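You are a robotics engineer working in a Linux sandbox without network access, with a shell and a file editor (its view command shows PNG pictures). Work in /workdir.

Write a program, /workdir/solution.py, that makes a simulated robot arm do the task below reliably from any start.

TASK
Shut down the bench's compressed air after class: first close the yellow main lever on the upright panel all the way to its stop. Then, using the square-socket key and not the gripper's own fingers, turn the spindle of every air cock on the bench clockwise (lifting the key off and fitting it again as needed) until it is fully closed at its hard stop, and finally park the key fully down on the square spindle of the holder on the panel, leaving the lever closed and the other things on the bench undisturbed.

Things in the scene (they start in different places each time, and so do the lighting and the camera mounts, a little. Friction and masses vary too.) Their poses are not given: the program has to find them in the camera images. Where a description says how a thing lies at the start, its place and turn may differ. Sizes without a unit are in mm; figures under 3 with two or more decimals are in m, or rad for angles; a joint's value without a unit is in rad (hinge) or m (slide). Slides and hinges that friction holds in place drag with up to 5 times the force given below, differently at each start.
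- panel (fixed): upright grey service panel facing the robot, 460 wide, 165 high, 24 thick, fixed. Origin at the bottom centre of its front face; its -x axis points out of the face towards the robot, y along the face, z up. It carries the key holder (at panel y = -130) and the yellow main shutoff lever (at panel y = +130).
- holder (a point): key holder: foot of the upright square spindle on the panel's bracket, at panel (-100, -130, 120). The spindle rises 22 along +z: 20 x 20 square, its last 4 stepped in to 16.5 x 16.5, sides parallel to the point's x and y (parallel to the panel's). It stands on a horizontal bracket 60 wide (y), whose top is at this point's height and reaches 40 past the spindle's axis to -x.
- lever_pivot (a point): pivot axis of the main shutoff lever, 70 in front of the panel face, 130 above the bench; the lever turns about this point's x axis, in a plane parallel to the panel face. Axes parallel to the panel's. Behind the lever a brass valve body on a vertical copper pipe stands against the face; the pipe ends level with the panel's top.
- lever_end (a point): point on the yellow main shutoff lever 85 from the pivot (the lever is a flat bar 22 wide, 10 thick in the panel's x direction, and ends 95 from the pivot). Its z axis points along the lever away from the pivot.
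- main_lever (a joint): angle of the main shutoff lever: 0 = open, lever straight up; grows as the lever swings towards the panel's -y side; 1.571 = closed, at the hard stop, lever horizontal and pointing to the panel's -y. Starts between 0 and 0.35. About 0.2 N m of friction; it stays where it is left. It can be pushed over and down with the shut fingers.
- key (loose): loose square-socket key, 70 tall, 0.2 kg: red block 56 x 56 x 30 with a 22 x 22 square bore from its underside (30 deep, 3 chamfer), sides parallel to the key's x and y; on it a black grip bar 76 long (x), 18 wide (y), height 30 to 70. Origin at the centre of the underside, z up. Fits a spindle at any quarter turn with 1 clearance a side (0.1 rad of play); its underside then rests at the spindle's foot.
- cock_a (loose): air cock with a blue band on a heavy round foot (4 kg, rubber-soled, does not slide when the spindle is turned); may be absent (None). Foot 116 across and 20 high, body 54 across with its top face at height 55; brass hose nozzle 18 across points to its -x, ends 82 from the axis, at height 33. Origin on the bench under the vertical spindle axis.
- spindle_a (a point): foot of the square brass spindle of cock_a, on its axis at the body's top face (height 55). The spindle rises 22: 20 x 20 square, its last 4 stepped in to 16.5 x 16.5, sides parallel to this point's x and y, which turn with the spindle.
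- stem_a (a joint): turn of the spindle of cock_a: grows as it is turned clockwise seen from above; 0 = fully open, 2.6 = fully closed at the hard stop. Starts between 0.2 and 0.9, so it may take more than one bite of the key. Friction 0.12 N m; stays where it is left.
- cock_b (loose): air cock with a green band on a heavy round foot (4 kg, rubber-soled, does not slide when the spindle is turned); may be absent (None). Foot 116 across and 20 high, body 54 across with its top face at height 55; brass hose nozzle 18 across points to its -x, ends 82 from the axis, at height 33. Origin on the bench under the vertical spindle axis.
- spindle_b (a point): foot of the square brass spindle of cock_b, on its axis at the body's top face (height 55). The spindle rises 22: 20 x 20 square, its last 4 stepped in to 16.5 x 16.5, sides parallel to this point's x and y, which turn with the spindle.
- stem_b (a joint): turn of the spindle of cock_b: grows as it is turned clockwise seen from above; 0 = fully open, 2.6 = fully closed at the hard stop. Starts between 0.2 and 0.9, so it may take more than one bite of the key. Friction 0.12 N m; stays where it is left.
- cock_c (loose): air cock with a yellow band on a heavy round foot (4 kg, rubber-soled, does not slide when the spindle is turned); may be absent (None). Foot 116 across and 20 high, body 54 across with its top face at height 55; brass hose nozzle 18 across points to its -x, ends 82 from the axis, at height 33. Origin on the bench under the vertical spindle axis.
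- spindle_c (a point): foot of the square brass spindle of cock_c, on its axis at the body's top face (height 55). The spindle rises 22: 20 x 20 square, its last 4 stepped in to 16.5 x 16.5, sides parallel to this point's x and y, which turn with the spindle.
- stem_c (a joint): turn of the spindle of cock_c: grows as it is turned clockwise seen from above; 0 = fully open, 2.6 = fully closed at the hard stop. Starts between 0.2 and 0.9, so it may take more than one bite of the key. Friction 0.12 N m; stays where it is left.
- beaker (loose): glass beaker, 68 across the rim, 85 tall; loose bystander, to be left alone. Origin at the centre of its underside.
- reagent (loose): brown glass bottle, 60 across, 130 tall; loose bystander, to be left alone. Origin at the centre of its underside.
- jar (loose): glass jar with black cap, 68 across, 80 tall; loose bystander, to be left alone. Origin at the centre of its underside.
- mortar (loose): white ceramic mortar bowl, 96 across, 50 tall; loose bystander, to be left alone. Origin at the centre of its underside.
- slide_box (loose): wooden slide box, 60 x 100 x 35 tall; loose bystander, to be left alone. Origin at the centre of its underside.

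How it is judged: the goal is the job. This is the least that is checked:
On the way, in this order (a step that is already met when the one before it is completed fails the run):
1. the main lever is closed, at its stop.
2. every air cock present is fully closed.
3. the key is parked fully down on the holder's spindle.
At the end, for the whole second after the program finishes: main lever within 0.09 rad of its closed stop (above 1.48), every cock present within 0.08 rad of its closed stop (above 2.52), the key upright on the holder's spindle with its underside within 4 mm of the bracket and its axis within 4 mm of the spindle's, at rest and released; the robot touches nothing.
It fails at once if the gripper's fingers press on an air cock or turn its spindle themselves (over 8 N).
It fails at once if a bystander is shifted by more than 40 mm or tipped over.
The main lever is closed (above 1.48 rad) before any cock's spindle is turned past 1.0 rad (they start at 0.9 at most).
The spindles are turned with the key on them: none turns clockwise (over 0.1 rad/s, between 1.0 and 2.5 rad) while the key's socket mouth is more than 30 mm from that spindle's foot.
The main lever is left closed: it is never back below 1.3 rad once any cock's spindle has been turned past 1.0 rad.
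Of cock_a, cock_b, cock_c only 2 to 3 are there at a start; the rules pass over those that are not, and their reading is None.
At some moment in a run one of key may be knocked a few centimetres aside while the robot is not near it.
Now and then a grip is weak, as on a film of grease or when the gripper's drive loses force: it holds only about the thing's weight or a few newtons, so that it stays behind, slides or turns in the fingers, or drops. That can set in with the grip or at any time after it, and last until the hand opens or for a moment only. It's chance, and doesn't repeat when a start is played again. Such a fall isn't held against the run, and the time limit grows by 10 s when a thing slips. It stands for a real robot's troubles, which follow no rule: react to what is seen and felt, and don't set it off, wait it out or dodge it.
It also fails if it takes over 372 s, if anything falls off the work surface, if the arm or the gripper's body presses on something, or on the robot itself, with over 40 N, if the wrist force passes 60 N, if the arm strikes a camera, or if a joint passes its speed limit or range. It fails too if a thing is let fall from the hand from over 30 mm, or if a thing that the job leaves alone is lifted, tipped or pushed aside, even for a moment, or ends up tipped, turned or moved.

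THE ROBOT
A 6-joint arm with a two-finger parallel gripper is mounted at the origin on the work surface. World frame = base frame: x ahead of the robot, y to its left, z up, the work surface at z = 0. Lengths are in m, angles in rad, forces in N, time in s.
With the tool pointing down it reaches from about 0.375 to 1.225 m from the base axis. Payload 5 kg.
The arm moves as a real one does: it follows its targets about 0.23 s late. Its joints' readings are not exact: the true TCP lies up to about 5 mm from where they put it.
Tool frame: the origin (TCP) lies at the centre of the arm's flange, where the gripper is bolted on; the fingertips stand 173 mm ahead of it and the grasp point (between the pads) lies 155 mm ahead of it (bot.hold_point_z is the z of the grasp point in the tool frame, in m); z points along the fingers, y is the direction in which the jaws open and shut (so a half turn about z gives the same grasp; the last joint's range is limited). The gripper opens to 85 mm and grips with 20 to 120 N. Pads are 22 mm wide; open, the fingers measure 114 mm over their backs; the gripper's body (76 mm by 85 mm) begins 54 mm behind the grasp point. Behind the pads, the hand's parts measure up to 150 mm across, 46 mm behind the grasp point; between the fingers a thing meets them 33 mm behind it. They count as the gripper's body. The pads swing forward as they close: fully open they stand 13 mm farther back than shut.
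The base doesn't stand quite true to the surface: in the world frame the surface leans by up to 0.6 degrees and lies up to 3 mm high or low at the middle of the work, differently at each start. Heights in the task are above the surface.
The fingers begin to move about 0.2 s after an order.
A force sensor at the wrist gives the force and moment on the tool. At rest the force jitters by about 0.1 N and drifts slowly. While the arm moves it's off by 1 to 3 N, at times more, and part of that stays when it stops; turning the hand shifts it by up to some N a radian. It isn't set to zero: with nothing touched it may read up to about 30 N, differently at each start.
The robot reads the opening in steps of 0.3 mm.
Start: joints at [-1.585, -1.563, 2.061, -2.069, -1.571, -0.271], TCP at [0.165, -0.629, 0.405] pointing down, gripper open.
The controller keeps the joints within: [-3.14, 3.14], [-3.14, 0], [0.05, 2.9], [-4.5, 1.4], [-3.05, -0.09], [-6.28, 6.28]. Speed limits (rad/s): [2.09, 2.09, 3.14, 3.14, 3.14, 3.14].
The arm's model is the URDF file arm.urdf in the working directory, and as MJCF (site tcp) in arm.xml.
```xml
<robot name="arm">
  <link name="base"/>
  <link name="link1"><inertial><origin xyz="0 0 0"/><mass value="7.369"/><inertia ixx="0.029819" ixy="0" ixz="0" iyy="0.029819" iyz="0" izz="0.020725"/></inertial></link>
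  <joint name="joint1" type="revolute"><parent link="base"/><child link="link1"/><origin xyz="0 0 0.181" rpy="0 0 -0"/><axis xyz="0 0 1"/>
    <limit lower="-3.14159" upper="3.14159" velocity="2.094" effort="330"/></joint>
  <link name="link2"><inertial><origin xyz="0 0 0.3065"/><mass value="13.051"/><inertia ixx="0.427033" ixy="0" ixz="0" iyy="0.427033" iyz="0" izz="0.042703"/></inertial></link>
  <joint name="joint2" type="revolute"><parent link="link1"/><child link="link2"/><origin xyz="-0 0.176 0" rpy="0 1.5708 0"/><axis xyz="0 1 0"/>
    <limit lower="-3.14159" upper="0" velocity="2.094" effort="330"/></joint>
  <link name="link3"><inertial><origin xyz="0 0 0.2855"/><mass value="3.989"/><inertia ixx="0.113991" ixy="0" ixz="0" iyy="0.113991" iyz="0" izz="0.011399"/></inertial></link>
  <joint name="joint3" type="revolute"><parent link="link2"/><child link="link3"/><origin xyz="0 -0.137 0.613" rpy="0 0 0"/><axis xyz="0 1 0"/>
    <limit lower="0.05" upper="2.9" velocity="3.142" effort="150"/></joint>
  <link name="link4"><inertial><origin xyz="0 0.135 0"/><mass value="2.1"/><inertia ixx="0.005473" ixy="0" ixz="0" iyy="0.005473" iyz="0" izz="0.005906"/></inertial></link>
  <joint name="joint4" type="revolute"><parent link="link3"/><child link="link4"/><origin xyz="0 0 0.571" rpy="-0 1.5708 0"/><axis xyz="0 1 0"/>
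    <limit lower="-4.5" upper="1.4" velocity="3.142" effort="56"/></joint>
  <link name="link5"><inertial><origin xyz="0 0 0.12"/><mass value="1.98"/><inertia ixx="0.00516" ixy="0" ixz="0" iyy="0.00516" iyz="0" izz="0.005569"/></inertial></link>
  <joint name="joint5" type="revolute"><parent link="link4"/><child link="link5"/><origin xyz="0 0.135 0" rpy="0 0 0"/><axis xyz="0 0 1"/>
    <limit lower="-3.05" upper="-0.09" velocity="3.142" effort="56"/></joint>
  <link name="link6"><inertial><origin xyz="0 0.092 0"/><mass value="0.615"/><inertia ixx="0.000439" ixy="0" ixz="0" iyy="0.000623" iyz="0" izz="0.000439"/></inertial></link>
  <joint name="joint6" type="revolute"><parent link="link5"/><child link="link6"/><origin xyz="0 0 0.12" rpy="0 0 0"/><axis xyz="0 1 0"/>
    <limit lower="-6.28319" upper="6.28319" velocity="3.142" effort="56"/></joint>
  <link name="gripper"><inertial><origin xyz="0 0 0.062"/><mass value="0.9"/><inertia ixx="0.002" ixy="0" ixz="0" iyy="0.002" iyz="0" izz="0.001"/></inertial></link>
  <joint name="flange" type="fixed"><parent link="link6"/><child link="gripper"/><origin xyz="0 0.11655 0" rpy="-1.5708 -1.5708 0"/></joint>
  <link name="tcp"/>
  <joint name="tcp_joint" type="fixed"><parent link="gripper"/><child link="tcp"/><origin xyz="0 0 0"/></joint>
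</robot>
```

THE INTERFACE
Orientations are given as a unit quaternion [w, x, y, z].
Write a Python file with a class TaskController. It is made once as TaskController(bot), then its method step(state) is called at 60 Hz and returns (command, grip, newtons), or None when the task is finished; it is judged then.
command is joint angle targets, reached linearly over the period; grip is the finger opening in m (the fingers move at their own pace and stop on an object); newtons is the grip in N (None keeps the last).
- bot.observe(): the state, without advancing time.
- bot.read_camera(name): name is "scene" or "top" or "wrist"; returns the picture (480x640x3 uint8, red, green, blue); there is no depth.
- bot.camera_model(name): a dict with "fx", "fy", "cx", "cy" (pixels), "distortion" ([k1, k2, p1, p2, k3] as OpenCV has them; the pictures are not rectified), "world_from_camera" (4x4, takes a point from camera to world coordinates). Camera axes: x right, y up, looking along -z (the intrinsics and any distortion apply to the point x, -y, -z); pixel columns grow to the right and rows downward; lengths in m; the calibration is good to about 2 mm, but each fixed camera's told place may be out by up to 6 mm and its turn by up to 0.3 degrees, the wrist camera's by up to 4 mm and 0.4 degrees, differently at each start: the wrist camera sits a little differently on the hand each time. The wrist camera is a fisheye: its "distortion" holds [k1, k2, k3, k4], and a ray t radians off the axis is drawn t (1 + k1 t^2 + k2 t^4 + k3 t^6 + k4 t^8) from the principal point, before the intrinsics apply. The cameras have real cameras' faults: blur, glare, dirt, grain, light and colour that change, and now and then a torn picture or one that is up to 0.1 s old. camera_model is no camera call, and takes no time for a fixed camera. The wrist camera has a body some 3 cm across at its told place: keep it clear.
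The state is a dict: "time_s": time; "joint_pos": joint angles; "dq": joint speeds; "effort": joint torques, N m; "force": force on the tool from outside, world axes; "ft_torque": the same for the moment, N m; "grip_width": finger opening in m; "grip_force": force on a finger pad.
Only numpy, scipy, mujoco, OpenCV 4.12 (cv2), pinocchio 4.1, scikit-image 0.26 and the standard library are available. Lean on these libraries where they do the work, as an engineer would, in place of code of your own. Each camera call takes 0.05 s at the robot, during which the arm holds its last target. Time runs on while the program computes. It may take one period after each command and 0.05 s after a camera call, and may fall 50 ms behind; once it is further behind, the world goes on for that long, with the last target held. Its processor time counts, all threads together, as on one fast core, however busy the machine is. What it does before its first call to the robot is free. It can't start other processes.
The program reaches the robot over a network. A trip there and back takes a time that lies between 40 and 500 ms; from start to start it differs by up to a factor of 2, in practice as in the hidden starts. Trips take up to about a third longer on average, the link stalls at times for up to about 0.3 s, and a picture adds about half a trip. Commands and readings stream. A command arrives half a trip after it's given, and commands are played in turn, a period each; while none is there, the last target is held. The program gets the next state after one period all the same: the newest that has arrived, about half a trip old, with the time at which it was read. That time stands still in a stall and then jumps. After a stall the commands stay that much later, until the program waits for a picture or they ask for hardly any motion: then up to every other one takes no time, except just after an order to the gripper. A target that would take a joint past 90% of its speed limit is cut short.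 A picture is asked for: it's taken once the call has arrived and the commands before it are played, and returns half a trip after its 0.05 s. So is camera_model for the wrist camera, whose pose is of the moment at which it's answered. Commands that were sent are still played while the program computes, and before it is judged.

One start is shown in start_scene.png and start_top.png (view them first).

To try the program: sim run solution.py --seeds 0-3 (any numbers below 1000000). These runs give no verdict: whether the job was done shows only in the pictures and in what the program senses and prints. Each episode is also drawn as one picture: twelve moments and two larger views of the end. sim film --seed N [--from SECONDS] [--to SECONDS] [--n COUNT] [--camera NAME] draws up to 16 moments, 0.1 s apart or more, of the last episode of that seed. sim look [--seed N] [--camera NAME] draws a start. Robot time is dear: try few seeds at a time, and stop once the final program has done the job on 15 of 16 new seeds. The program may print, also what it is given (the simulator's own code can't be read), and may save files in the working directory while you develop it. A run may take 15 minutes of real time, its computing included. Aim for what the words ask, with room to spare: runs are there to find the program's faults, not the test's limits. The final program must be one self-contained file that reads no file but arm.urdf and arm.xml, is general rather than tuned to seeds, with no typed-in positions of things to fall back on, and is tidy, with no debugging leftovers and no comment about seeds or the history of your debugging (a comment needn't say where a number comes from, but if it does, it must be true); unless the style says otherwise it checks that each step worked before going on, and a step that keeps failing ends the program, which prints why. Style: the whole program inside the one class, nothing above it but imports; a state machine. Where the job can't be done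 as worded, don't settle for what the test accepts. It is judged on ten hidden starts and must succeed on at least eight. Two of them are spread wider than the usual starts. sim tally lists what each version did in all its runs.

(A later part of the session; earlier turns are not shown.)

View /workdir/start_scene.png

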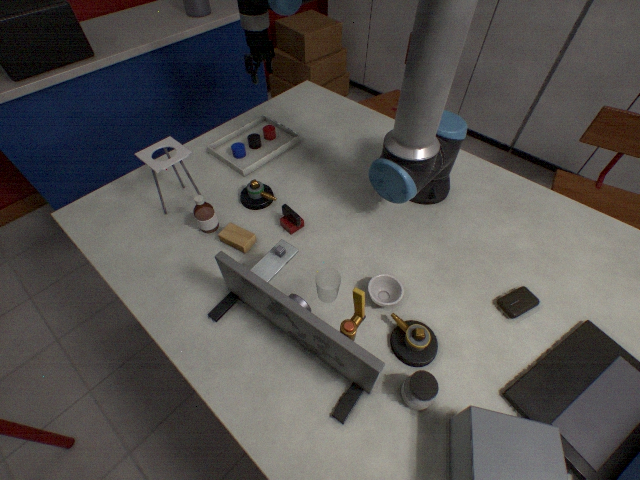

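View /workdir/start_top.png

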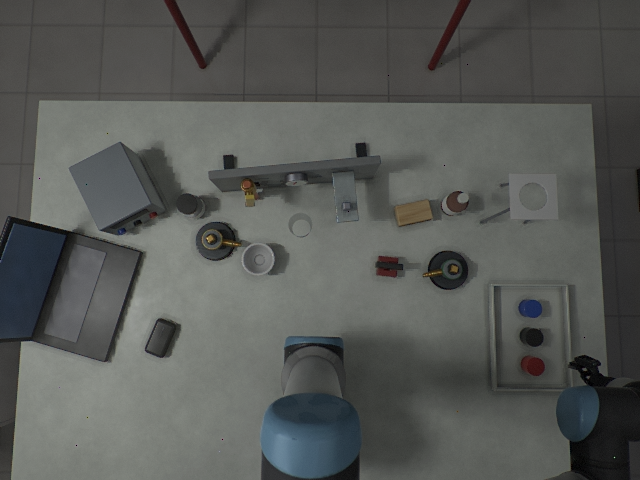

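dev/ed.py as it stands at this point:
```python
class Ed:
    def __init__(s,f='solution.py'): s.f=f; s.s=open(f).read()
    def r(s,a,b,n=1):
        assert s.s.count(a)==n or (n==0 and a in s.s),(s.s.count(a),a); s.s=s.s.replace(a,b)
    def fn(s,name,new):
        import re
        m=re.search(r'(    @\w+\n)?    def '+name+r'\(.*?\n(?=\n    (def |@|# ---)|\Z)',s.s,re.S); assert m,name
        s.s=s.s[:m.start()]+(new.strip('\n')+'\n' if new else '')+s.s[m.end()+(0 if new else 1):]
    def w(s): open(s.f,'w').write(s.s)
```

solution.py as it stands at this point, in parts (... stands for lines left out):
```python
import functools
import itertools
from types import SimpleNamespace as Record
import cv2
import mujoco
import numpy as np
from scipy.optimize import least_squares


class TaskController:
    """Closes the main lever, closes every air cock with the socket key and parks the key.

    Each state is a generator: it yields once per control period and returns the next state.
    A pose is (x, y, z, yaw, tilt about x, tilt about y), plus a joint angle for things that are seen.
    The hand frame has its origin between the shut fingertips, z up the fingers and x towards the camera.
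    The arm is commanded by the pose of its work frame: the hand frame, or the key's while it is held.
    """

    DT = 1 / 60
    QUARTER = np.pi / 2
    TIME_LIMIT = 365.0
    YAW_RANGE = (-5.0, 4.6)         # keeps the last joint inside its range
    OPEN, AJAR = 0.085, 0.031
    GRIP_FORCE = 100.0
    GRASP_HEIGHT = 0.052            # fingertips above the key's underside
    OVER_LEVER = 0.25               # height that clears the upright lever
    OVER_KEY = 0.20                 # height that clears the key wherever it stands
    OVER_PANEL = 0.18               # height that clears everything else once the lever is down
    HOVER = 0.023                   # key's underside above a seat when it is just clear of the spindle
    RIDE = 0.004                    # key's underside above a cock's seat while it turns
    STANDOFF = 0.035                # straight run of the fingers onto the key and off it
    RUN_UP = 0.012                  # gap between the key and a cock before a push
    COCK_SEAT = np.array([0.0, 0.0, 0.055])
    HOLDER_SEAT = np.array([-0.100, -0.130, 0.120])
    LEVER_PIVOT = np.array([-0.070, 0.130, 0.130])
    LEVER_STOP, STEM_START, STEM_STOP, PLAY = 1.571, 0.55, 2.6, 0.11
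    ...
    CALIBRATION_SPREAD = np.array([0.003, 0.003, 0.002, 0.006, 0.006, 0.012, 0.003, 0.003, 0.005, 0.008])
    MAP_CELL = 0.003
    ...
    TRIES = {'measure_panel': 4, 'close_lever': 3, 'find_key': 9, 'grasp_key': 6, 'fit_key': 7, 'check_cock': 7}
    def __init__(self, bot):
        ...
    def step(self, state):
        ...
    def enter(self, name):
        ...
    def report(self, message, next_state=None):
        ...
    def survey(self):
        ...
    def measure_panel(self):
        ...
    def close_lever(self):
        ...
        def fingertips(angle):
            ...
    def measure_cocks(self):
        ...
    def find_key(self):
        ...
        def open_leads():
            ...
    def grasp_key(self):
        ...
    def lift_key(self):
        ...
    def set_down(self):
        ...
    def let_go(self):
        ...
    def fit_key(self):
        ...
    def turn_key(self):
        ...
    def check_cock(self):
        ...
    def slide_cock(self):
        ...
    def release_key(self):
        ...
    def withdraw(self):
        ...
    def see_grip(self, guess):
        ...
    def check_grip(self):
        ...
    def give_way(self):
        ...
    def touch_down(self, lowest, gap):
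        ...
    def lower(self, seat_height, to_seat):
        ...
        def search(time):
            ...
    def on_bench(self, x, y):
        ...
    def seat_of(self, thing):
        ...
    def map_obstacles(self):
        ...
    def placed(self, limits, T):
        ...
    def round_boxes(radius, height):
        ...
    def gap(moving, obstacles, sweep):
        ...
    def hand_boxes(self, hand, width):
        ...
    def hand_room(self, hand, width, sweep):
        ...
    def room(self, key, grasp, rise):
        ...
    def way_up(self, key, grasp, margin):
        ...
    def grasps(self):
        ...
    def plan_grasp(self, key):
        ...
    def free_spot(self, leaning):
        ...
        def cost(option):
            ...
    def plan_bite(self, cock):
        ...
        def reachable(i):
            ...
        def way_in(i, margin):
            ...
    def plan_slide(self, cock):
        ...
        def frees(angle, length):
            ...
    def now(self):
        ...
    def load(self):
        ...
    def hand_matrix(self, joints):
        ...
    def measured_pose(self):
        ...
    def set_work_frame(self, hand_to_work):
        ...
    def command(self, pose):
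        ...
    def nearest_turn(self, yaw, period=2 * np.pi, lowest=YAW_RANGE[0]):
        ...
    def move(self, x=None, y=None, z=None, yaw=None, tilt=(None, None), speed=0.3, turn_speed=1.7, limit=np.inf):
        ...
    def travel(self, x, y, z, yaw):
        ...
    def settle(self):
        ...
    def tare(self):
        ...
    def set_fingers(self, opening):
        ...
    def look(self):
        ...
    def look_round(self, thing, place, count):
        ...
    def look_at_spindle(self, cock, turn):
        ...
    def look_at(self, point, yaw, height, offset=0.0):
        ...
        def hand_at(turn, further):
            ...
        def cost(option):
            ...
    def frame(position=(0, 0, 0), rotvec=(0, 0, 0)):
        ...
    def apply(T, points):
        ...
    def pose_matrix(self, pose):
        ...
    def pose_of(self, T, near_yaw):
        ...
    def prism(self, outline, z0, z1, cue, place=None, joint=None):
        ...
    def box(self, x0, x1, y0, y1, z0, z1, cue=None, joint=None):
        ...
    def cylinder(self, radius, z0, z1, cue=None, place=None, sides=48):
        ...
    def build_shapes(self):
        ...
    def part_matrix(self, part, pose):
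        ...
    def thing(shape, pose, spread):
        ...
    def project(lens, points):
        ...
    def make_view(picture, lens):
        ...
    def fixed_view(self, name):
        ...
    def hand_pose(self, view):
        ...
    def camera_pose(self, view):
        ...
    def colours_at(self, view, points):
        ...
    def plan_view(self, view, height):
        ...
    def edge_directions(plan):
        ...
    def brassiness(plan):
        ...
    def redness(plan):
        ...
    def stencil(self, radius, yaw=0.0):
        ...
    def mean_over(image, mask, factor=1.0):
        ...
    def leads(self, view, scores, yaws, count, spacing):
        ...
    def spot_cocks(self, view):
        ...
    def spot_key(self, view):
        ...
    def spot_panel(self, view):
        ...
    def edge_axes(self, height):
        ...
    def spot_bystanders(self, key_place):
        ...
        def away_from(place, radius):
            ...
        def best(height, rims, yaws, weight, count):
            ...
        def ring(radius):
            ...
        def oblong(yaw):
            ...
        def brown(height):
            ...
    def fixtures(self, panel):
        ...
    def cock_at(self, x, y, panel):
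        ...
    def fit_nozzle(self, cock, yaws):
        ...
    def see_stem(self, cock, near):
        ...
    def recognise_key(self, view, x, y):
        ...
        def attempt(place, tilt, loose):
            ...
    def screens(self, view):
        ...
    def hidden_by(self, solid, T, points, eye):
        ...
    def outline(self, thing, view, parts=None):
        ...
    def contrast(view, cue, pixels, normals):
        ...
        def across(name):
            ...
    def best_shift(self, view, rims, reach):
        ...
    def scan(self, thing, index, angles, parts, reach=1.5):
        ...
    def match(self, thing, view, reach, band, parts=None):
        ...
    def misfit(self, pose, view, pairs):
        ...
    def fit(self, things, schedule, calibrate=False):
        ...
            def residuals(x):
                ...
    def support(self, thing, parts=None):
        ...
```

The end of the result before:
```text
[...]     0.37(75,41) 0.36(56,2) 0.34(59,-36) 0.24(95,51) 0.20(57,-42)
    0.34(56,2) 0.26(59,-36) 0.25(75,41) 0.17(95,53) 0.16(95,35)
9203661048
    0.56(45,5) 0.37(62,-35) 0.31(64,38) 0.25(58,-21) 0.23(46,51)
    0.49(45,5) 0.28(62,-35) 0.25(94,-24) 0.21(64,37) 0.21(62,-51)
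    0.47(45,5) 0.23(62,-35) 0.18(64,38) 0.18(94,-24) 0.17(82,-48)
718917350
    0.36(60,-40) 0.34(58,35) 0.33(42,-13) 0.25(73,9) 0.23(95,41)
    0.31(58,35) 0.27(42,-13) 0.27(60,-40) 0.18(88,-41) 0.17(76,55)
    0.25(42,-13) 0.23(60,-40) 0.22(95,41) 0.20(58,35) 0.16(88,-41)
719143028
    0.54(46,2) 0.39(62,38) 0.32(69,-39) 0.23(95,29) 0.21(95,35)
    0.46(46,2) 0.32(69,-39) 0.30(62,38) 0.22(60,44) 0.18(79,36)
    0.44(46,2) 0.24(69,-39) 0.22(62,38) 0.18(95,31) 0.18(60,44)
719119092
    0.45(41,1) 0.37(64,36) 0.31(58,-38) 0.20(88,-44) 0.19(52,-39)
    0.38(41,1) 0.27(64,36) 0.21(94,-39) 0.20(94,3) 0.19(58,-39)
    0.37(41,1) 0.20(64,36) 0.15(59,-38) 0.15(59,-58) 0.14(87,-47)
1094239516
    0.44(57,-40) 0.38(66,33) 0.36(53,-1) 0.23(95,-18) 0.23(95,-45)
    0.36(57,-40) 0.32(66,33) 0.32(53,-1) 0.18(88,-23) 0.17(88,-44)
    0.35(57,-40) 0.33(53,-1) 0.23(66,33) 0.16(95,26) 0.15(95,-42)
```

```bash
cd /workdir && cat > dev/e28.py <<'E'
from ed import Ed
e=Ed()
e.r("""            x, y = self.stencil(radius + 0.01)
            return np.exp(-((np.hypot(x, y) - radius) / 0.002) ** 2), np.exp(2j * np.arctan2(y, x))
""","""            x, y = self.stencil(radius + 0.012)
            rim, beyond = (np.exp(-((np.hypot(x, y) - r) / 0.002) ** 2) for r in (radius, radius + 0.008))
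            return (rim - 0.3 * beyond) / rim.sum() * np.exp(2j * np.arctan2(y, x))     # shadows are broader than rims
""")
e.r("return ends | sides, (1.0 * ends - sides) * np.exp(2j * yaw)","return (1.0 * ends - sides) / np.sum(ends | sides) * np.exp(2j * yaw)")
e.r("""            scores = [weight * (self.mean_over(axes.real, rim, normal.real) + self.mean_over(axes.imag, rim, normal.imag))
                      for rim, normal in rims]
""","""            scores = [weight * sum(cv2.filter2D(part(axes).copy(), -1, part(rim).copy()) for part in (np.real, np.imag))
                      for rim in rims]
""")
e.r("if score > 0.24]","if score > 0.2]")
e.r("""            return self.mean_over(self.brassiness(self.plan_view(self.top_view, height)), np.hypot(*self.stencil(0.02)) < 0.02)
""","""            return cv2.blur(self.brassiness(self.plan_view(self.top_view, height)), (11, 11))
""")
e.r("""            return self.apply(T, self.LEVER_PIVOT + (0, half_bar * c - radius * s + half_pad, half_bar * s + radius * c))
""","""            edge = np.array([0, half_bar * c - radius * s, half_bar * s + radius * c])
            return self.apply(T, self.LEVER_PIVOT + edge + (0, half_pad, 0))
""")
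e.r("""            angle = 2 * np.pi * radius / 0.0014
            return np.array([radius * np.cos(angle), radius * np.sin(angle), 0, min(time, 3) / 40 * np.sin(3 * time), 0, 0])
""","""            angle, wiggle = 2 * np.pi * radius / 0.0014, min(time, 3) / 40 * np.sin(3 * time)
            return np.array([radius * np.cos(angle), radius * np.sin(angle), 0, wiggle, 0, 0])
""")
e.r("""        return [(-radius * a, radius * a, -radius * b, radius * b, 0.0, height) for a, b in ((1, 0.52), (0.52, 1), (0.8, 0.8))]
""","""        return [(-x, x, -y, y, 0.0, height) for x, y in radius * np.array([(1, 0.52), (0.52, 1), (0.8, 0.8)])]
""")
e.r("""        return self.gap(self.hand_boxes(hand, width), [self.obstacles.bench, *self.obstacles.others, *self.obstacles.cocks], sweep)
""","""        obstacles = [self.obstacles.bench, *self.obstacles.others, *self.obstacles.cocks]
        return self.gap(self.hand_boxes(hand, width), obstacles, sweep)
""")
e.r("""self.obstacles.others + [boxes for boxes, other in zip(self.obstacles.cocks, self.cocks) if other is not cock]
""","""self.obstacles_but(cock.pose[:2])
""")
e.r("""        cocks = [boxes for boxes, cock in zip(self.obstacles.cocks, self.cocks)
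                 if np.hypot(*(cock.pose[:2] - key[:2, 3])) > 0.06]
""","")
e.r("self.obstacles.others + cocks, sweep)","self.obstacles_but(key[:2, 3]), sweep)")
e.r("""    def placed(self,""","""    def obstacles_but(self, place):
        \"\"\"All that stands on the bench, except a cock at this place.\"\"\"
        return self.obstacles.others + [boxes for boxes, cock in zip(self.obstacles.cocks, self.cocks)
                                        if np.hypot(*(cock.pose[:2] - place)) > 0.06]

    def placed(self,""")
e.r("""        return (yield from self.look_at(self.seat_of(cock) + (0, 0, 0.015), self.pose[3] + turn, self.OVER_PANEL, -0.055))
""","""        spindle = self.seat_of(cock) + (0, 0, 0.015)
        return (yield from self.look_at(spindle, self.pose[3] + turn, self.OVER_PANEL, -0.055))
""")
e.r("np.array([(x, y, z) for x in (-0.025, 0, 0.025) for y in (-0.025, 0, 0.025) for z in (-0.01, 0.02)])","np.array(list(itertools.product((-0.025, 0, 0.025), (-0.025, 0, 0.025), (-0.01, 0.02))))")
e.r("[(turn, further) for turn in np.arange(-5, 7) * np.pi / 6 for further in ((0,) if offset else (0, 0.08))]","itertools.product(np.arange(-5, 7) * np.pi / 6, (0,) if offset else (0, 0.08))")
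e.r("(-0.082, 0.0, -0.009, 0.009, 0.024, 0.042), (-0.014, 0.014, -0.014, 0.014, 0.0, 0.077)])","(-0.082, 0.0, -0.009, 0.009, 0.024, 0.042),         # nozzle\n                                    (-0.014, 0.014, -0.014, 0.014, 0.0, 0.077)])        # spindle")
e.r("""        return np.log(self.colours_at(view, np.stack([self.map_x, self.map_y, np.full_like(self.map_x, height)], -1)) + 0.06)
""","""        points = np.stack([self.map_x, self.map_y, np.full_like(self.map_x, height)], -1)
        return np.log(self.colours_at(view, points) + 0.06)
""")
e.r("""        cock = self.thing(self.cock_shape[:3], [x, y, panel.pose[2], 0, 0, 0, 0], [0.02, 0.02, 0.005, 0, 0.004, 0.004, 0])
""","""        cock = self.thing(self.cock_shape[:3], [x, y, panel.pose[2], 0, 0, 0, 0],
                          [0.02, 0.02, 0.005, 0, 0.004, 0.004, 0])
""")
e.r("""            camera, corners = self.camera_pose(view), top[15::20, 15::20].reshape(-1, 3)
            if not any(self.hidden_by(*solid, corners, camera[:3, 3]).any() for""","""            eye, samples = self.camera_pose(view)[:3, 3], top[15::20, 15::20].reshape(-1, 3)
            if not any(self.hidden_by(*solid, samples, eye).any() for""")
e.r("""        seats = [seat for seat in map(self.seat_of, (*self.cocks, self.holder)) if np.hypot(seat[0] - x, seat[1] - y) < 0.05]
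""","""        seats = [seat for seat in map(self.seat_of, (*self.cocks, self.holder)) if np.hypot(*(seat[:2] - (x, y))) < 0.05]
""")
e.r("""            scores.append(sum(self.best_shift(view, self.outline(thing, view, parts), reach)[1] for view in thing.views))
""","""            scores.append(sum(self.best_shift(view, self.outline(thing, view, parts), reach)[1]
                              for view in thing.views))
""")
e.w()
E
python dev/e28.py; python dev/b4.py | head -10;  awk 'length>120{print FILENAME": "FNR": "length}' solution.py
```

View /workdir/m1.png

```text
9203536381 1.48 0.04 (np.True_, array([0.4376, 0.1562, 0.0531, 2.1898, 0.    , 0.    ]), np.float64(0.031))
9203609309 1.46 0.35 None
9203643519 1.47 0.04 (np.True_, array([ 0.4577,  0.1467,  0.0517, -1.805 ,  0.    ,  0.    ]), np.float64(0.031))
7365235561 1.48 0.06 (np.True_, array([ 0.4914, -0.1715,  0.048 , -3.0787,  0.    ,  0.    ]), np.float64(0.031))
7365370961 1.48 0.04 (np.True_, array([ 0.4723,  0.1706,  0.0498, -1.6398,  0.    ,  0.    ]), np.float64(0.031))
7842960967 1.72 0.06 (np.True_, array([ 0.4605, -0.2152,  0.0478, -2.3596,  0.    ,  0.    ]), np.float64(0.031))
7843000400 1.48 0.04 (np.True_, array([ 0.4121, -0.0215,  0.0511,  2.5218,  0.    ,  0.    ]), np.float64(0.031))
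7843261446 1.47 0.04 (np.True_, array([ 0.4731, -0.2368,  0.0501,  1.8091,  0.    ,  0.    ]), np.float64(0.031))
8691214726 1.59 0.13 (np.False_, array([ 0.5506,  0.1861,  0.0508,  0.9379, -0.    , -0.7854]), np.float64(0.031))
9203661048 1.48 0.04 (np.True_, array([ 0.4123,  0.2648,  0.0525, -2.7964,  0.    ,  0.    ]), np.float64(0.031))
solution.py: 1211: 121
```

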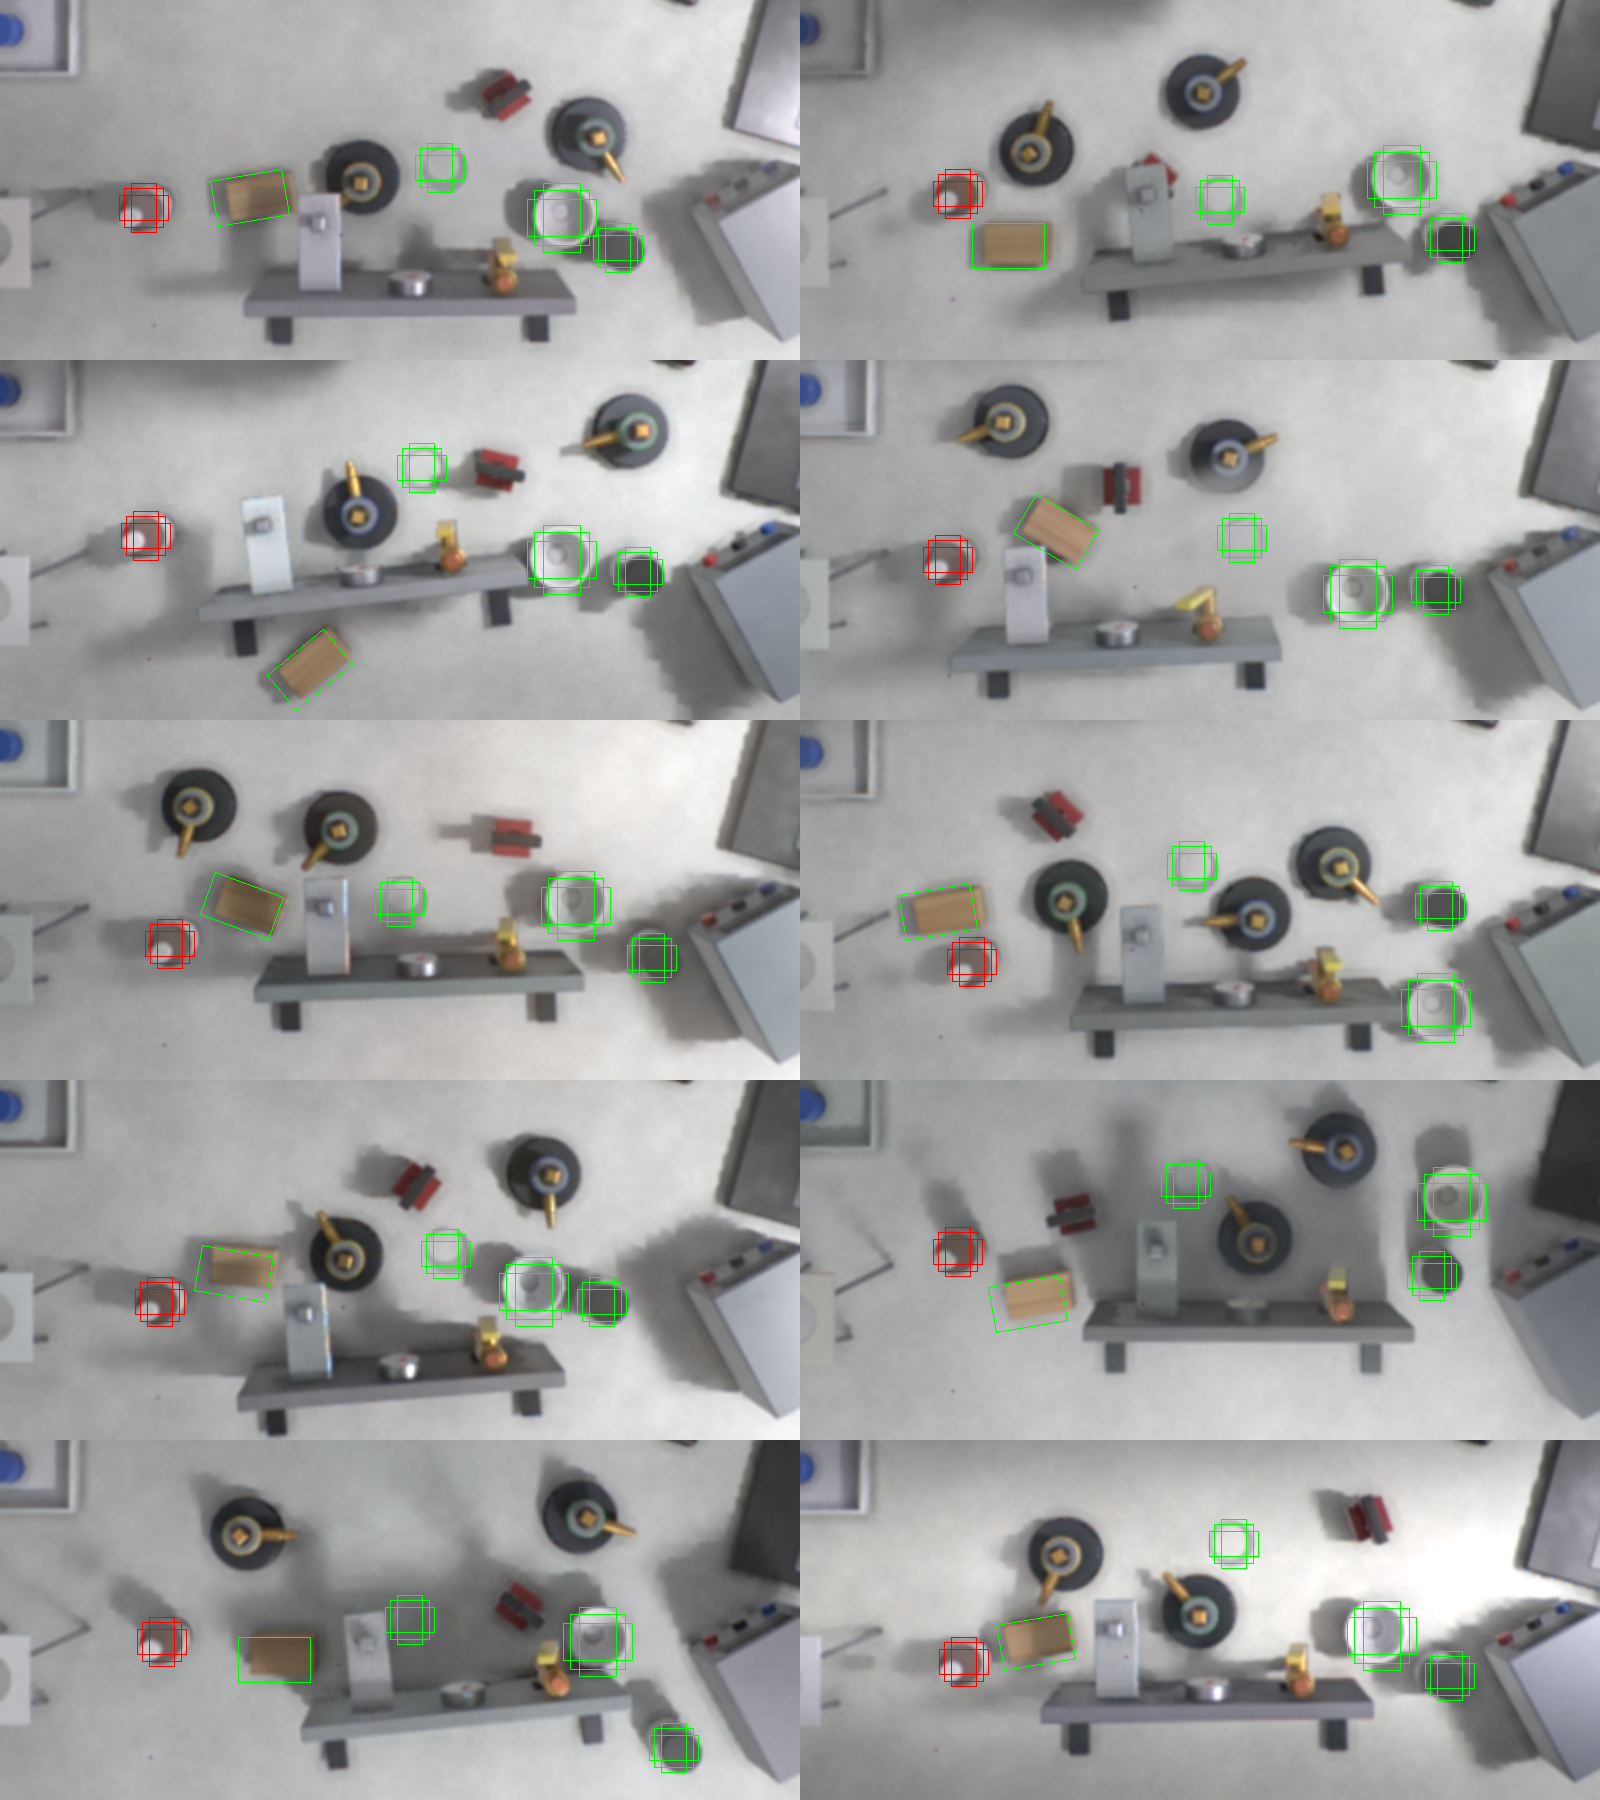

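```bash
cd /workdir && cat > dev/e29.py <<'E'
from ed import Ed
e=Ed()
e.r("""        seats = [seat for seat in map(self.seat_of, (*self.cocks, self.holder)) if np.hypot(*(seat[:2] - (x, y))) < 0.05]
""","""        seats = [at for at in map(self.seat_of, (*self.cocks, self.holder)) if np.hypot(at[0] - x, at[1] - y) < 0.05]
""")
e.r("A pose is (x, y, z, yaw, tilt about x, tilt about y), plus a joint angle for things that are seen.","A pose is (x, y, z, yaw, tilt about x, tilt about y); things that are seen have a seventh number,\n    which is the lever's angle in the panel's pose and unused in the others.")
e.w()
E
python dev/e29.py; sed -n 10,48p solution.py; sed -n 168,470p solution.py; python -m pyflakes solution.py 2>&1 | head
```

```text

class TaskController:
    """Closes the main lever, closes every air cock with the socket key and parks the key.

    Each state is a generator: it yields once per control period and returns the next state.
    A pose is (x, y, z, yaw, tilt about x, tilt about y); things that are seen have a seventh number,
    which is the lever's angle in the panel's pose and unused in the others.
    The hand frame has its origin between the shut fingertips, z up the fingers and x towards the camera.
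    The arm is commanded by the pose of its work frame: the hand frame, or the key's while it is held.
    """

    DT = 1 / 60
    QUARTER = np.pi / 2
    TIME_LIMIT = 365.0
    YAW_RANGE = (-5.0, 4.6)         # keeps the last joint inside its range
    OPEN, AJAR = 0.085, 0.031
    GRIP_FORCE = 100.0
    GRASP_HEIGHT = 0.052            # fingertips above the key's underside
    OVER_LEVER = 0.25               # height that clears the upright lever
    OVER_KEY = 0.20                 # height that clears the key wherever it stands
    OVER_PANEL = 0.18               # height that clears everything else once the lever is down
    HOVER = 0.023                   # key's underside above a seat when it is just clear of the spindle
    RIDE = 0.004                    # key's underside above a cock's seat while it turns
    STANDOFF = 0.035                # straight run of the fingers onto the key and off it
    RUN_UP = 0.012                  # gap between the key and a cock before a push
    COCK_SEAT = np.array([0.0, 0.0, 0.055])
    HOLDER_SEAT = np.array([-0.100, -0.130, 0.120])
    LEVER_PIVOT = np.array([-0.070, 0.130, 0.130])
    LEVER_STOP, STEM_START, STEM_STOP, PLAY = 1.571, 0.55, 2.6, 0.11
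    # Likely errors of the wrist camera's place and turn, and of the readings of joints 2 to 5.
    CALIBRATION_SPREAD = np.array([0.003, 0.003, 0.002, 0.006, 0.006, 0.012, 0.003, 0.003, 0.005, 0.008])
    MAP_CELL = 0.003
    # How often a state may be entered before the next cock is closed.
    TRIES = {'measure_panel': 4, 'close_lever': 3, 'find_key': 9, 'grasp_key': 6, 'fit_key': 7, 'check_cock': 7}

    def __init__(self, bot):
        cv2.setNumThreads(1)
        self.bot = bot
        self.model = mujoco.MjModel.from_xml_path('arm.xml')
        yield from self.travel(x, y, self.OVER_LEVER, self.nearest_turn(panel.pose[3] + 2.4))
        lever = self.thing(self.panel_shape, panel.pose, [0.001] * 3 + [0.002] * 3 + [0.3])
        lever.views.append((yield from self.look()))
        self.scan(lever, 6, np.arange(-0.05, 1.7, 0.05), self.panel_shape[-1:])
        self.fit([lever], [(0, 3), (0, 2)])
        panel.pose[6] = lever.pose[6]
        least, most = sorted((angle, lever.pose[6]))
        if not felt or most < self.LEVER_STOP - 0.07 or least < self.LEVER_STOP - 0.17:
            return self.report(f'not at the stop (seen at {lever.pose[6]:.2f} rad)', 'close_lever')
        panel.pose[6], panel.spread[6] = self.LEVER_STOP, 0
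        return self.report(f'stop felt at {angle:.2f} rad, lever seen at {lever.pose[6]:.2f} rad', 'measure_cocks')

    def measure_cocks(self):
        """Follow up every lead, measure the cocks and the holder from all round, and calibrate on all views."""
        visited, scanned = [], 0
        while len(self.cocks) < 3:
            self.cock_leads += [lead for view in self.wrist_views[scanned:] for lead in self.spot_cocks(view)]
            scanned = len(self.wrist_views)
            leads = [lead for lead in self.cock_leads
                     if lead[0] > 0.42 and all(np.hypot(*(lead[1:3] - place)) > 0.08 for place in visited)]
            if not leads or len(visited) > 6:
                break
            lead = max(leads, key=lambda lead: min(lead[0], 0.7) - 0.1 * np.hypot(*(lead[1:3] - self.pose[:2])))
            visited.append(lead[1:3])
            cock = self.cock_at(*lead[1:3], self.panel)
            if (yield from self.look_round(cock, lead[1:3], 3)):
                self.cocks.append(cock)
        if len(self.cocks) < 2:
            return self.report('giving up: fewer than two air cocks found')
        self.holder = self.thing(self.panel_shape[1:-1], self.panel.pose, [0.005] * 3 + [0.01, 0.002, 0.002, 0])
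        if not (yield from self.look_round(self.holder, self.seat_of(self.holder)[:2], 2)):
            return self.report('giving up: the holder is not where the panel puts it')

        things = [self.panel, *self.cocks]
        own_views = [thing.views for thing in things]
        for thing in things:
            thing.views = self.wrist_views
        self.fit(things, [(3, 3), (0, 2)], calibrate=True)
        for thing, views in zip(things, own_views):
            thing.views = views
        self.holder.pose, self.holder.guess = self.panel.pose.copy(), self.panel.pose.copy()
        self.fit([self.holder, *self.cocks], [(3, 3), (0, 2)])
        for cock in self.cocks:
            self.fit_nozzle(cock, np.arange(0, 2 * np.pi, 0.1))
            stem = self.see_stem(cock, self.STEM_START)
            cock.stem, cock.checked = self.STEM_START if stem is None else stem, stem is not None
        self.map_obstacles()
        return self.report('stems at ' + ', '.join(f'{cock.stem:.2f}' for cock in self.cocks) + ' rad', 'find_key')

    def find_key(self):
        """Look down on the best lead; if that is poor, ask the fixed cameras and the last wrist views again."""
        def open_leads():
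            return [lead for lead in self.key_leads if all(np.hypot(*(lead[1:3] - at)) > 0.06 for at in self.searched)]

        if max((lead[0] for lead in open_leads()), default=0) < 0.45:
            for view in (self.fixed_view('top'), self.fixed_view('scene'), *self.wrist_views[-8::2]):
                self.key_leads += self.spot_key(view)
        if not open_leads():
            return self.report('giving up: the key is nowhere to be seen')
        _, x, y, yaw = max(open_leads(), key=lambda lead: lead[0])
        self.searched.append((x, y))
        self.opening = self.OPEN
        away = yaw + np.pi * (np.cos(yaw - np.arctan2(y, x)) < 0)
        view = yield from self.look_at(self.on_bench(x, y) + (0, 0, 0.04), away, self.OVER_KEY)
        self.key_leads += self.spot_key(view)
        self.key = self.recognise_key(view, x, y)
        return 'grasp_key' if self.key else self.report('no key here', 'find_key')

    def grasp_key(self):
        """Look at the key from the other side too, then take it by its grip bar."""
        key = self.key
        middle = self.apply(self.pose_matrix(key.pose), np.array([0, 0, 0.035]))
        view = yield from self.look_at(middle, self.pose[3] + np.pi, self.OVER_KEY)
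        key.views.append(view)
        key.spread[2] = max(key.spread[2], 0.003)
        self.fit([key], [(9, 4), (0, 3), (0, 2)])
        key.views = [view]
        self.key_leads, self.searched = [np.r_[1, middle[:2], key.pose[3]]], []
        if self.support(key) < 0.45:
            return self.report('the key has moved', 'find_key')
        if not self.bystanders:
            self.bystanders = self.spot_bystanders(middle)
            self.map_obstacles()
        grasp = self.plan_grasp(key)
        if grasp is None:
            return self.report('giving up: no room for the hand at the key')

        goal = self.pose_of(grasp.hand, self.pose[3])
        standoff = goal[:3] + self.STANDOFF * grasp.hand[:3, 2]
        self.opening = grasp.opening
        yield from self.travel(*standoff[:2], max(self.OVER_KEY, standoff[2]), self.nearest_turn(goal[3]))
        yield from self.move(tilt=goal[4:], turn_speed=0.8)
        yield from self.tare()
        if not ((yield from self.move(z=standoff[2], speed=0.12 if grasp.plain else 0.05, limit=12))
                and (yield from self.move(*goal[:3], speed=0.03, limit=10))):
            return self.report('touched something on the way down', 'let_go')
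        yield from self.tare()
        yield from self.set_fingers(0.0)
        if abs(self.reading['grip_width'] - grasp.width) > 0.005:
            return self.report('the fingers did not close on the bar', 'let_go')
        self.grasp = grasp
        if grasp.plain:
            planned = np.r_[grasp.key[:3, 3], 0, 0, 0, 0]
            seen = yield from self.see_grip(planned)
            grasp.seen = planned if seen is None else seen
            grasp.key = self.frame((planned + grasp.seen)[:3] * (0.5, 0, 0.5))
            self.set_work_frame(grasp.key)
        grasp.rest = self.pose[2]
        return 'lift_key'

    def lift_key(self):
        """Raise the key a little, check that it has come along, and take it up clear of the panel."""
        grasp = self.grasp
        top = grasp.rest + grasp.lift
        while self.pose[2] < top and not grasp.weak:
            speed = min(0.025 * np.clip((15 + self.load[2]) / 10, 0.05, 1), 0.003 + 3 * (top - self.pose[2]))
            self.command(self.pose + self.DT * np.r_[self.give_way(), speed, 0, 0, 0])
            yield
        if (grasp.plain and not (yield from self.check_grip())) or grasp.weak:
            if (yield from self.lower(grasp.rest + 0.001 - self.RIDE, to_seat=False)):
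                return self.report('weak grip: taking the key afresh', 'let_go')
            yield from self.move(z=top, speed=0.02)
        here = self.hand_matrix(self.joints) @ grasp.key
        ways = (self.way_up(here, grasp, margin) for margin in (0.01, 0.005, 0.002))
        yield from self.move(*(self.pose[:2] + next((way for way in ways if way is not None), 0)), speed=0.02)
        if not grasp.plain:
            yield from self.move(z=self.OVER_LEVER, speed=0.15)
            return self.report('awkward grasp: standing the key on a free spot first', 'set_down')
        yield from self.move(z=max(self.OVER_PANEL, self.pose[2]))
        yield from self.move(tilt=(0, 0))
        return 'fit_key' if all(cock.checked for cock in self.cocks) else 'check_cock'

    def set_down(self):
        """Stand the key on a free spot of the bench. If the hand cannot lean far enough, it rights itself."""
        grasp = self.grasp
        self.set_work_frame(np.eye(4))
        lean = np.clip(np.arctan2(-grasp.key[0, 2], grasp.key[2, 2]), -1.05, 1.05)
        x, y, yaw = self.free_spot(abs(lean) > 0.4)
        key = self.frame(rotvec=(0, lean, 0)) @ grasp.key
        height = self.on_bench(x, y)[2] - self.apply(key, self.key_corners)[:, 2].min()
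        yield from self.travel(x, y, self.OVER_LEVER, self.nearest_turn(yaw))
        yield from self.move(tilt=(0, lean), turn_speed=0.6)
        yield from self.move(z=height + (0.025 if grasp.plain else 0.008), speed=0.12)
        yield from self.tare()
        yield from self.touch_down(height - 0.012, 0.0)
        return 'let_go'

    def let_go(self):
        """Open the hand, withdraw and take up the search for the key from where it was."""
        self.key_leads, self.searched = [np.r_[1, self.measured_pose()[[0, 1, 3]]]], []
        yield from self.withdraw()
        return 'find_key'

    def fit_key(self):
        """Carry the key to the next open cock, or else to the holder, and slide it onto the spindle."""
        self.target = min((cock for cock in self.cocks if not cock.closed and not cock.blocked), default=self.holder,
                          key=lambda cock: np.hypot(*(cock.pose[:2] - self.pose[:2])))
        seat, parking, grasp = self.seat_of(self.target), self.target is self.holder, self.grasp
        if parking:
            self.bite = Record(yaw=self.nearest_turn(self.holder.pose[3] + self.QUARTER, np.pi), way_in=np.zeros(2))
        else:
            self.bite = self.plan_bite(self.target)
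            if (self.bite is None or self.bite.margin < 0.001) and self.target.slides < 2:
                self.slide = self.plan_slide(self.target)
                if self.slide:
                    return 'slide_cock'
        if self.bite is None:
            self.target.blocked = True
            return self.report('a cock stands too close to the bracket or the lever for the key to turn', 'fit_key')
        x, y = seat[:2] + self.bite.way_in
        yield from self.travel(x, y, self.OVER_PANEL, self.bite.yaw)
        if not (yield from self.check_grip()):
            return self.report('the key has shifted in the fingers', 'set_down')
        yield from self.move(x, y, tilt=(0, 0))
        yield from self.move(z=seat[2] + self.HOVER + 0.004, speed=0.12)
        yield from self.tare()
        grasp.rest, grasp.lift = seat[2], self.HOVER + (0.015 if parking else 0.001)
        if self.bite.way_in.any():      # the block barely passes between spindle and bracket: feel for the height
            yield from self.touch_down(seat[2] + self.HOVER - 0.004, 0.0008)
            grasp.lift = self.pose[2] - seat[2]
        if not ((yield from self.move(*seat[:2], speed=0.008, limit=6))
                and (yield from self.lower(seat[2], to_seat=parking or grasp.weak))):
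            self.target.checked = False
            return self.report('the key did not go down on the spindle', 'lift_key')
        if parking:
            return 'release_key'
        return self.report('weak grip: taking the key afresh', 'let_go') if grasp.weak else 'turn_key'

    def turn_key(self):
        """Turn clockwise, yielding to side forces, to the end of the bite or until the stop is felt.

        The cock's foot grips the bench with little more than the stem's friction, and the torque reading
        drifts with the hand's yaw, so the stop is met slowly and known by a sudden rise of the torque.
        """
        cock, start, stem = self.target, self.pose[3], self.target.stem
        stop_yaw = start - max(self.STEM_STOP - stem, 0) - self.PLAY
        end_yaw = stop_yaw - 0.25 if self.bite.last else start - self.bite.turn - self.PLAY
        slow_yaw = max(stop_yaw + 0.05, end_yaw)
        cock.checked, cock.stopped = False, False
        trace, rate = [], 0.0
        while self.pose[3] > end_yaw and not cock.stopped and not self.grasp.weak:
            turned, torque = start - self.measured_pose()[3], self.load[5]
            cock.stem = stem + max(turned - self.PLAY, 0)
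            trace.append((turned, torque))
            if turned < 0.33:
                cock.stopped = torque > (0.75 if cock.drag is None else cock.drag + 0.22)
            else:
                before = next(past for at, past in reversed(trace) if at < turned - 0.04)
                cock.stopped = torque - before > (0.12 if cock.stem > self.STEM_STOP - 0.15 else 0.25)
                cock.drag = before if cock.drag is None else cock.drag
            wanted = np.clip(1.5 * (self.pose[3] - slow_yaw), 0.06, 0.6)
            rate = min(wanted * np.clip((25 - np.hypot(*self.load[:2])) / 15, 0.1, 1), rate + 0.4 * self.DT)
            self.command(self.pose + self.DT * np.r_[self.give_way(), 0, -rate, 0, 0])
            yield
        if not cock.stopped:
            yield from self.settle()
        reached = self.measured_pose()[3]
        cock.stem = stem + max(start - reached - self.PLAY, 0)
        yield from self.move(yaw=min(reached + self.PLAY, start), turn_speed=0.4)
        if self.grasp.weak:
            cock.stopped = False
            return self.report('the key gives in the fingers', 'let_go')
        return self.report(f'turned to {cock.stem:.2f} rad' + (', stop felt' if cock.stopped else ''), 'lift_key')

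    def check_cock(self):
        """See how far the spindle has really turned. Closed means that the stop was both met and seen."""
        cock = next(cock for cock in self.cocks if not cock.checked)
        yaw, nozzle = cock.pose[3], self.cock_shape[3:]
        seen = self.thing(self.cock_shape, cock.pose, [0.003, 0.003, 0.0005, 0, 0.003, 0.003, 0])
        seen.others = cock.others
        for turn in (0, self.QUARTER):
            seen.views.append((yield from self.look_at_spindle(cock, turn)))
            in_place = self.support(seen, nozzle)
            self.fit_nozzle(seen, yaw + np.arange(-0.5, 0.11, 0.05))
            foot_turned = yaw - seen.pose[3] > 0.1 and self.support(seen, nozzle) > in_place + 0.3
            seen.pose[3] = seen.pose[3] if foot_turned else yaw
            stem = self.see_stem(seen, np.clip(cock.stem - 0.5, self.STEM_START, self.STEM_STOP - 0.5))
            if stem is not None and abs(stem - cock.stem) < 0.1:
                break
        if stem is None:
            return self.report('the spindle cannot be made out', 'check_cock')
        if foot_turned or np.hypot(*(seen.pose[:2] - cock.pose[:2])) > 0.002:
            cock.pose[[0, 1, 3]] = seen.pose[[0, 1, 3]]
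        cock.stem, cock.checked = stem, True
        if cock.stopped or foot_turned:     # a stop that is met twice at one angle outweighs the nozzle's direction
            cock.closed = stem > self.STEM_STOP - (0.25 if abs(stem - cock.last_stop) < 0.04 else 0.05)
            cock.last_stop, cock.stopped = stem, False
        if cock.closed:
            self.tries.clear()
        return self.report(f'stem seen at {stem:.2f} rad' + (', closed' if cock.closed else ''), 'fit_key')

    def slide_cock(self):
        """Make room for the key: push the cock a little way from the bracket or the lever with the key's block."""
        cock, slide = self.target, self.slide
        cock.slides += 1
        yield from self.travel(*slide.start[:2], self.OVER_PANEL, self.nearest_turn(slide.yaw))
        if not (yield from self.check_grip()):
            return self.report('the key has shifted in the fingers', 'set_down')
        yield from self.move(*slide.start[:2], tilt=(0, 0))
        yield from self.tare()
        if (yield from self.move(z=slide.start[2], speed=0.05, limit=8)):
            yield from self.tare()
            while (self.pose[:3] - slide.start) @ slide.direction < self.RUN_UP + slide.length and not self.grasp.weak:
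                force = np.linalg.norm(self.load[:3])
                if force > 46:
                    break
                ahead = np.interp(force, (15, 25, 42), (0.003, 0.002, 0.0005)) * slide.direction[:2]
                # The key bears down on the cock as it gives; rising takes weight off the foot instead.
                rise = 6e-5 * (self.load[2] + force / 5) * (force > 5 and self.pose[2] < slide.start[2] + 0.005)
                self.command(self.pose + self.DT * np.r_[ahead, rise, 0, 0, 0])
                yield
        moved = max((self.measured_pose()[:3] - slide.start) @ slide.direction - self.RUN_UP, 0)
        yield from self.move(*slide.start[:2], speed=0.03)
        yield from self.move(z=self.OVER_PANEL, speed=0.15)

        cock.pose[:3] += moved * slide.direction
        cock.shape, cock.guess, cock.views, cock.spread[2:4] = self.cock_shape[:3], cock.pose.copy(), [], (0.0005, 0)
        for turn in (0, 2.1, 2.1):
            cock.views.append((yield from self.look_at_spindle(cock, turn)))
            self.fit([cock], [(18, 4), (0, 3), (0, 2)])
        self.fit_nozzle(cock, cock.pose[3] + np.arange(-0.6, 0.61, 0.05))
        stem = self.see_stem(cock, cock.stem)
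        cock.stem = cock.stem if stem is None else stem
        self.map_obstacles()
        return self.report(f'no room for the key to turn: slid the cock {1000 * moved:.0f} mm', 'fit_key')

    def release_key(self):
        """Let go on the holder, withdraw and check in a picture that the key is parked."""
        yield from self.withdraw()
        seat = self.seat_of(self.holder)
        key = self.thing(self.key_shape, [*seat, self.pose[3], 0, 0, 0], [0.004, 0.004, 0.01, 0.1, 0.02, 0.02, 0])
        key.views.append((yield from self.look()))
        self.fit([key], [(9, 4), (0, 3), (0, 2)])
        if self.support(key) < 0.5 or np.any(np.abs(key.pose[:3] - seat) > (0.005, 0.005, 0.007)):
            self.key_leads, self.searched = [np.r_[1, key.pose[[0, 1, 3]]]], []
            return self.report('the key is not down on the holder', 'find_key')
        left = sum(not cock.closed for cock in self.cocks)
        return self.report(f'key parked, but the job is NOT done: {left} cock(s) had no room for the key' if left
                           else f'done: lever closed, {len(self.cocks)} cocks closed, key parked')

    # ------------------------------------------------------------------ handling the key

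    def withdraw(self):
```

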